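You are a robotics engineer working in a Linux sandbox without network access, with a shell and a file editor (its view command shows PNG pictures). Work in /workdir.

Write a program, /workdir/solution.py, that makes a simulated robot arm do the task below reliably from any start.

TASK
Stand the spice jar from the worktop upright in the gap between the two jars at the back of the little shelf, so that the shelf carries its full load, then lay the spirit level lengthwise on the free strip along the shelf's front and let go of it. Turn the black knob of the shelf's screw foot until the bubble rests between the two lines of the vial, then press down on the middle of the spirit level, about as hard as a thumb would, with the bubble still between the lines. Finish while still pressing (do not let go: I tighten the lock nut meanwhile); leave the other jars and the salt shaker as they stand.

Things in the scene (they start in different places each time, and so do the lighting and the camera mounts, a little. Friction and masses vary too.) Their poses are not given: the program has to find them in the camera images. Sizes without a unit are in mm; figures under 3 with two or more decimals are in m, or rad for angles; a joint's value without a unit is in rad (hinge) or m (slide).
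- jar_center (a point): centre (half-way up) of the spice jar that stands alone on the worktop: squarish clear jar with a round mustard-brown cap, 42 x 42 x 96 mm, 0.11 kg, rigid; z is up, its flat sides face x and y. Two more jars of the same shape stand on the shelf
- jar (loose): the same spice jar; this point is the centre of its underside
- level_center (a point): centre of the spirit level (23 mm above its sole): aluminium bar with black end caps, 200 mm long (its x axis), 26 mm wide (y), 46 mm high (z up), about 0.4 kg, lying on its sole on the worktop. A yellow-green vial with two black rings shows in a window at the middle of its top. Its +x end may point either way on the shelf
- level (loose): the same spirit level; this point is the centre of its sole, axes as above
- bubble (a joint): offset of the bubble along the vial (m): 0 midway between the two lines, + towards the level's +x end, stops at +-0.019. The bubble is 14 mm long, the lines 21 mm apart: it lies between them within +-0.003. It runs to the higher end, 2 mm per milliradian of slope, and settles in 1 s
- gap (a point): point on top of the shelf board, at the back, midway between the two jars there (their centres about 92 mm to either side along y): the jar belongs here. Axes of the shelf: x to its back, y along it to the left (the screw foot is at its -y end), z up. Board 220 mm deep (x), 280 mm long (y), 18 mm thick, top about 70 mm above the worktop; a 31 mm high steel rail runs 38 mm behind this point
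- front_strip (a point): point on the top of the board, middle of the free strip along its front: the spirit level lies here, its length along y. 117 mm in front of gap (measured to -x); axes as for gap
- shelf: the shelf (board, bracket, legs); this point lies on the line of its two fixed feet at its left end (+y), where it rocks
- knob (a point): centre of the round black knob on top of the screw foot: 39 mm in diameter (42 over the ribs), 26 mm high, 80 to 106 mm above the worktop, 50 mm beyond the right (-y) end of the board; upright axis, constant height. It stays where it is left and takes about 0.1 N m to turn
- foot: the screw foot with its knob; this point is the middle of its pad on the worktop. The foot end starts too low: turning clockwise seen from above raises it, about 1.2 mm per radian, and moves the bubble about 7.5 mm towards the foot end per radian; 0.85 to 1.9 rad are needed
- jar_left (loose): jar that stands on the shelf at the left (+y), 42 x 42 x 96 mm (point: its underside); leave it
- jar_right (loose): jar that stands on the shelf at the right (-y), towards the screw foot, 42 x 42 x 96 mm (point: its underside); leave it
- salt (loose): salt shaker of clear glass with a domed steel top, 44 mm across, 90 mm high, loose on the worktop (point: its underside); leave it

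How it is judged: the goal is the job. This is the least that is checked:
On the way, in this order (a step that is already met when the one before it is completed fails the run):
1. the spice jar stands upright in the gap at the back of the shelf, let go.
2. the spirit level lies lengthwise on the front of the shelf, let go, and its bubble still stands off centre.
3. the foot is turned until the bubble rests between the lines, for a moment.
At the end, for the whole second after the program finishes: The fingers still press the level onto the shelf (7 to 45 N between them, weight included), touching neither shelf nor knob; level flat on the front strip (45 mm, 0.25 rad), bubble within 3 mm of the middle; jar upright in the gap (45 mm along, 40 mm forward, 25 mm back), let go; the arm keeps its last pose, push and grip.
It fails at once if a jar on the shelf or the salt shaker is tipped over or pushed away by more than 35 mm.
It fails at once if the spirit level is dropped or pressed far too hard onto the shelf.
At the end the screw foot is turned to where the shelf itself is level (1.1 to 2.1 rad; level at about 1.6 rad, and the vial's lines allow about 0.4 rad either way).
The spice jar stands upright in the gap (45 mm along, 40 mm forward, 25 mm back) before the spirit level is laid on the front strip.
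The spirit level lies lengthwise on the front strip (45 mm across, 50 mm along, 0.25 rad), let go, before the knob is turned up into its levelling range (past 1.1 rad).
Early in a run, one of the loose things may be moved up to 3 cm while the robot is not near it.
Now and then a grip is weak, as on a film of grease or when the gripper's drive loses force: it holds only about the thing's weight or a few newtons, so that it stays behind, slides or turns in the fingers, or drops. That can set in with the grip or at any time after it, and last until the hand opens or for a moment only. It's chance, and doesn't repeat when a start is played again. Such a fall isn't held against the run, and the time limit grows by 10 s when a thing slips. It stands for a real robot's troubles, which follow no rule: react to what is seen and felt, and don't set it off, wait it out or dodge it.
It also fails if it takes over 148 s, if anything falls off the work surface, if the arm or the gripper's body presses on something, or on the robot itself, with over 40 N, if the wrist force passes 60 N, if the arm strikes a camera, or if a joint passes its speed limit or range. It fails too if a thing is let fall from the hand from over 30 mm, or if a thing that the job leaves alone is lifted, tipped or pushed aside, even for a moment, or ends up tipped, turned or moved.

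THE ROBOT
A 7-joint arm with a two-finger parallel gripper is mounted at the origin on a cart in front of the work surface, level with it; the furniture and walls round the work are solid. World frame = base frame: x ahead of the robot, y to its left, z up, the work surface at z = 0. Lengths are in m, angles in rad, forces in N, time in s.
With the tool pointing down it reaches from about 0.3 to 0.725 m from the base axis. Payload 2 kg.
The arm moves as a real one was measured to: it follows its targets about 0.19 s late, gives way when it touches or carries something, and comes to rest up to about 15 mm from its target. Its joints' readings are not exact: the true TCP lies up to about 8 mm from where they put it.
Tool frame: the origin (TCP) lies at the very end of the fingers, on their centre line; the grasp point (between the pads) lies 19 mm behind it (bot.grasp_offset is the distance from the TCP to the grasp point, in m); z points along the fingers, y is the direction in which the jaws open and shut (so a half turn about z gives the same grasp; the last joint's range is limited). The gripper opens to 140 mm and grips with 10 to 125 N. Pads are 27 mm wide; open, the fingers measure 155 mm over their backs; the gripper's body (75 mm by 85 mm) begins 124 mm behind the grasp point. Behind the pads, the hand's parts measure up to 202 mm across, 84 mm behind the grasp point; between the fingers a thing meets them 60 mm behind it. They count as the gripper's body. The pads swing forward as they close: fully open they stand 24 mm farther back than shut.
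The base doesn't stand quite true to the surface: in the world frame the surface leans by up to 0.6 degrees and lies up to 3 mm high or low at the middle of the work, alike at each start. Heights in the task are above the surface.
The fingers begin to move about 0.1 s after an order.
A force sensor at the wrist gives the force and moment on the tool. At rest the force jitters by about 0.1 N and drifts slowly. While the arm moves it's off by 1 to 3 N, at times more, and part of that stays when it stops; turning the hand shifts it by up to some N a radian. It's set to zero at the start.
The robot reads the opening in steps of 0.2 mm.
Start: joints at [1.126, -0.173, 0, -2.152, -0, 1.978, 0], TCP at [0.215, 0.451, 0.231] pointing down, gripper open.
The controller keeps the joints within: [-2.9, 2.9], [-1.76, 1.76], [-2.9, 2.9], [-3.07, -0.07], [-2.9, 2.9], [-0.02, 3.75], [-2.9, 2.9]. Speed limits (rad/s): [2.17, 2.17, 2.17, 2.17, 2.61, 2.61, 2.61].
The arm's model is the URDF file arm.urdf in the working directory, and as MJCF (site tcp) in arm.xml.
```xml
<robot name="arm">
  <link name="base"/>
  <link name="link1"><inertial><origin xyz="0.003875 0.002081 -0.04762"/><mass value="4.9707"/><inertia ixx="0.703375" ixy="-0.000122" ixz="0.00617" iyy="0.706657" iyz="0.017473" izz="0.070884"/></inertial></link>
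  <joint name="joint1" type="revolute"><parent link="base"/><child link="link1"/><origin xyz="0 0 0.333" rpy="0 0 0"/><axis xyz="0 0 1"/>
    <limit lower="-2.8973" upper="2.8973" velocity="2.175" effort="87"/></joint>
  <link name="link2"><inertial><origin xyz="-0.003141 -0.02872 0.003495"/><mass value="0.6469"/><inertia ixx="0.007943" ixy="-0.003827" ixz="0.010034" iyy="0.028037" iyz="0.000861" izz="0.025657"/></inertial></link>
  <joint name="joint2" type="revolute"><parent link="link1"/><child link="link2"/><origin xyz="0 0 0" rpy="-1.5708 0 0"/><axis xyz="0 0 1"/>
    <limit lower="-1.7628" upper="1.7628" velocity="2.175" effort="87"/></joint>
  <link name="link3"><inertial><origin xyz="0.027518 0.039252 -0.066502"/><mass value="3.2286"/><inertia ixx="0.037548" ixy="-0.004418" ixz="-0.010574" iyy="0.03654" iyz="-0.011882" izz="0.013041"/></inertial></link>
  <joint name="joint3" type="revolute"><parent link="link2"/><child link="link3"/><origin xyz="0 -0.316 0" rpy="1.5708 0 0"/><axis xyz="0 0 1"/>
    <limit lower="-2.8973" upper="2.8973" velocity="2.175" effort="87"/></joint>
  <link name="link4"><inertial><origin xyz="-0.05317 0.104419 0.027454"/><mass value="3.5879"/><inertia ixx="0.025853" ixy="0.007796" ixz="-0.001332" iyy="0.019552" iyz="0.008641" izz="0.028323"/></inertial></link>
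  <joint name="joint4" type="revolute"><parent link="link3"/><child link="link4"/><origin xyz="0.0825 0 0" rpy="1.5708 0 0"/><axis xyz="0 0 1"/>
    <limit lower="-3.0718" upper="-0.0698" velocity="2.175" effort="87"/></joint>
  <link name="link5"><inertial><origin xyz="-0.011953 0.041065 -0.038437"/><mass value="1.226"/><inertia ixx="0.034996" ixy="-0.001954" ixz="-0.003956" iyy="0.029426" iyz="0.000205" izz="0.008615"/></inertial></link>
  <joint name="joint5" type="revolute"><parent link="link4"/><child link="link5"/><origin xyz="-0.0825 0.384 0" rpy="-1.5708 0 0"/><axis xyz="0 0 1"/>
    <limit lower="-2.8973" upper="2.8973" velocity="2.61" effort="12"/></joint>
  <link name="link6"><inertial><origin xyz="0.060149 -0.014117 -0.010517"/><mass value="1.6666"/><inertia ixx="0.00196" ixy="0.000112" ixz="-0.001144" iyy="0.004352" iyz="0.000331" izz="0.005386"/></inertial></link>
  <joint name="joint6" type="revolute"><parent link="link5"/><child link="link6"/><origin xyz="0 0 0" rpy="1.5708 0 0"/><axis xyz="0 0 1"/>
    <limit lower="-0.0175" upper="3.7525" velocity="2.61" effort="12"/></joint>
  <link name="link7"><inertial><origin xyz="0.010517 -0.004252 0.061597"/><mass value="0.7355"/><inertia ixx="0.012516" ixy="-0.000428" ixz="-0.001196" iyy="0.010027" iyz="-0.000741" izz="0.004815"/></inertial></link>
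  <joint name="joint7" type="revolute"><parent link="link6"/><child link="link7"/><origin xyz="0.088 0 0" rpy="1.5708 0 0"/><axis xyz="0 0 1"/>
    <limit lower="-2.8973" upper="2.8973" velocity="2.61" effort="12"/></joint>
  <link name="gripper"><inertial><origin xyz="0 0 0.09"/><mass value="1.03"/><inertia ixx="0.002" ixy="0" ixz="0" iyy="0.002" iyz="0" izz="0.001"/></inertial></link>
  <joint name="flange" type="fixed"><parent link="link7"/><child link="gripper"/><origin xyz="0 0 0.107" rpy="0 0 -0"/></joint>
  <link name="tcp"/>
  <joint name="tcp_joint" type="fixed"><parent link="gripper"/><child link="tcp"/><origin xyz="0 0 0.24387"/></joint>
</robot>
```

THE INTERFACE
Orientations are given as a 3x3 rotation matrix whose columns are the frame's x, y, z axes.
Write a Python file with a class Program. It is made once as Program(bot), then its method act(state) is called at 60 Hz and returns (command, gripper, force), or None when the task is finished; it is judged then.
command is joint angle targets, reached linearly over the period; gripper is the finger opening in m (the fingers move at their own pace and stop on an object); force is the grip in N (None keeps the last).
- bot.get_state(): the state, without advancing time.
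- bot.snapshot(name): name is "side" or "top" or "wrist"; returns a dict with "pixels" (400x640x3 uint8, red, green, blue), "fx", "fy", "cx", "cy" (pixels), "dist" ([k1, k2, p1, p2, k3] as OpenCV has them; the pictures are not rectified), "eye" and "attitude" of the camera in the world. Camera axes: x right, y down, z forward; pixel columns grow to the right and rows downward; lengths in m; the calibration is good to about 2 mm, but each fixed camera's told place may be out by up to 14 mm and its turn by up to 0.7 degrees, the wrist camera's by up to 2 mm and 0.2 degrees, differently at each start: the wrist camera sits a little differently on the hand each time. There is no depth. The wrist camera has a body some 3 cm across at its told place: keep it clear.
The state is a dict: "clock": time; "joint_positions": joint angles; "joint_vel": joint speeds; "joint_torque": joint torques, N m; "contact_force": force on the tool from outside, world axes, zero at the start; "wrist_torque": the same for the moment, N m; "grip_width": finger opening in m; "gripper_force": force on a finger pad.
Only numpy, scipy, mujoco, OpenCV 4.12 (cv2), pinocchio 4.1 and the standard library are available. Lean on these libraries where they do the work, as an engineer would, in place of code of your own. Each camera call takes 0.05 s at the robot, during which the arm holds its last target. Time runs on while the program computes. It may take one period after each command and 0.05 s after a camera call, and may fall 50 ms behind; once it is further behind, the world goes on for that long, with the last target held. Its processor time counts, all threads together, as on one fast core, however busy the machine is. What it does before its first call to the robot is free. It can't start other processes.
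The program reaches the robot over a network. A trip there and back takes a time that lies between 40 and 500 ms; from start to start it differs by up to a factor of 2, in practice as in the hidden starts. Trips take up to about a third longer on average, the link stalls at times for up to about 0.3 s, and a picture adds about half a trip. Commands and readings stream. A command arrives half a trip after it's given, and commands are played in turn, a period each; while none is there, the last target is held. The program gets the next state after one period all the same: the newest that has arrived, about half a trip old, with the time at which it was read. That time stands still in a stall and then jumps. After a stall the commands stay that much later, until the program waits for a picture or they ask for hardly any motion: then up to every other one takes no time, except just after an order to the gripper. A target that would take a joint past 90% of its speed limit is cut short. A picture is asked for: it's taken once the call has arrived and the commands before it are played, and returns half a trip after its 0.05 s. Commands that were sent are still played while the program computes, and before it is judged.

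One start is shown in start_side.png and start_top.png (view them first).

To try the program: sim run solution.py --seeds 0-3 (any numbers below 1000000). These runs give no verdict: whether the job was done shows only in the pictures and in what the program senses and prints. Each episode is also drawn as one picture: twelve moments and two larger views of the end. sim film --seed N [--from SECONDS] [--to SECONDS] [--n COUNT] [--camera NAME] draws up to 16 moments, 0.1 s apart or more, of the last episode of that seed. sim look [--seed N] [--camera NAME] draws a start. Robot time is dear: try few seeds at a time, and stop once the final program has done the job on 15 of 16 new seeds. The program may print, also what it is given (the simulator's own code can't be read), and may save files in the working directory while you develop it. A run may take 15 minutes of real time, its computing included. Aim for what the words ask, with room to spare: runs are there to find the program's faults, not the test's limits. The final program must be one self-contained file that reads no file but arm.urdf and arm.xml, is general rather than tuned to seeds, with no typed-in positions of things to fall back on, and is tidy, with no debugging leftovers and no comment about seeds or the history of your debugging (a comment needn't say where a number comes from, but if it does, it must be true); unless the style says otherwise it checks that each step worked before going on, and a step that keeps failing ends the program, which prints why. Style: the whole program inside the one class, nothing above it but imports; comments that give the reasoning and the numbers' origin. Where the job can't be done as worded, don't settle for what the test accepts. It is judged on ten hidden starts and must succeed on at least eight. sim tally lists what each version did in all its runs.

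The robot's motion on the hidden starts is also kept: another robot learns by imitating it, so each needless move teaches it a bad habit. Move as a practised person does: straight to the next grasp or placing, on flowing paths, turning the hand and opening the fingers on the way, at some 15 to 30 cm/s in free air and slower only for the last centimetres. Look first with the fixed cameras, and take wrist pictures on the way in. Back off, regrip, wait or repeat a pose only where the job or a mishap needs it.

```bash
cd /workdir; ls -la; cat arm.xml; sim --help; nproc
```

View /workdir/start_side.png

View /workdir/start_top.png

```text
total 708
drwxr-xr-x  3 agent agent   4096 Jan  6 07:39 .
drwxr-xr-x 23 root  root    4096 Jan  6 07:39 ..
-rw-r--r--  1 agent agent   3564 Jan  1  1970 arm.urdf
-rw-r--r--  1 agent agent   2534 Jan  1  1970 arm.xml
drwxr-xr-x  2 agent agent   4096 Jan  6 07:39 pics
-rw-r--r--  1 agent agent 307374 Jan  1  1970 start_side.png
-rw-r--r--  1 agent agent 391956 Jan  1  1970 start_top.png
<mujoco model="arm">
  <compiler angle="radian" eulerseq="XYZ"/>
  <worldbody>
    <body name="link1" pos="0 0 0.333" euler="0 0 0">
      <joint name="joint1" axis="0 0 1" range="-2.8973 2.8973" armature="0.175"/>
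      <inertial pos="0.003875 0.002081 -0.04762" mass="4.9707" fullinertia="0.703375 0.706657 0.070884 -0.000122 0.00617 0.017473"/>
      <body name="link2" pos="0 0 0" euler="-1.5708 0 0">
        <joint name="joint2" axis="0 0 1" range="-1.7628 1.7628" armature="0.14"/>
        <inertial pos="-0.003141 -0.02872 0.003495" mass="0.6469" fullinertia="0.007943 0.028037 0.025657 -0.003827 0.010034 0.000861"/>
        <body name="link3" pos="0 -0.316 0" euler="1.5708 0 0">
          <joint name="joint3" axis="0 0 1" range="-2.8973 2.8973" armature="0.111"/>
          <inertial pos="0.027518 0.039252 -0.066502" mass="3.2286" fullinertia="0.037548 0.03654 0.013041 -0.004418 -0.010574 -0.011882"/>
          <body name="link4" pos="0.0825 0 0" euler="1.5708 0 0">
            <joint name="joint4" axis="0 0 1" range="-3.0718 -0.0698" armature="0.136"/>
            <inertial pos="-0.05317 0.104419 0.027454" mass="3.5879" fullinertia="0.025853 0.019552 0.028323 0.007796 -0.001332 0.008641"/>
            <body name="link5" pos="-0.0825 0.384 0" euler="-1.5708 0 0">
              <joint name="joint5" axis="0 0 1" range="-2.8973 2.8973" armature="0.0451"/>
              <inertial pos="-0.011953 0.041065 -0.038437" mass="1.226" fullinertia="0.034996 0.029426 0.008615 -0.001954 -0.003956 0.000205"/>
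              <body name="link6" pos="0 0 0" euler="1.5708 0 0">
                <joint name="joint6" axis="0 0 1" range="-0.0175 3.7525" armature="0.0313"/>
                <inertial pos="0.060149 -0.014117 -0.010517" mass="1.6666" fullinertia="0.00196 0.004352 0.005386 0.000112 -0.001144 0.000331"/>
                <body name="link7" pos="0.088 0 0" euler="1.5708 0 0">
                  <joint name="joint7" axis="0 0 1" range="-2.8973 2.8973" armature="0.0281"/>
                  <inertial pos="0.010517 -0.004252 0.061597" mass="0.7355" fullinertia="0.012516 0.010027 0.004815 -0.000428 -0.001196 -0.000741"/>
                  <body name="gripper" pos="0 0 0.107" euler="0 0 -0">
                    <inertial pos="0 0 0.090" mass="1.03" diaginertia="0.002 0.002 0.001"/>
                    <site name="tcp" pos="0 0 0.24387"/>
                  </body>
                </body>
              </body>
            </body>
          </body>
        </body>
      </body>
    </body>
  </worldbody>
</mujoco>usage: sim [-h] {run,look,film,tally} ...

positional arguments:
  {run,look,film,tally}

options:
  -h, --help            show this help message and exit
4
```

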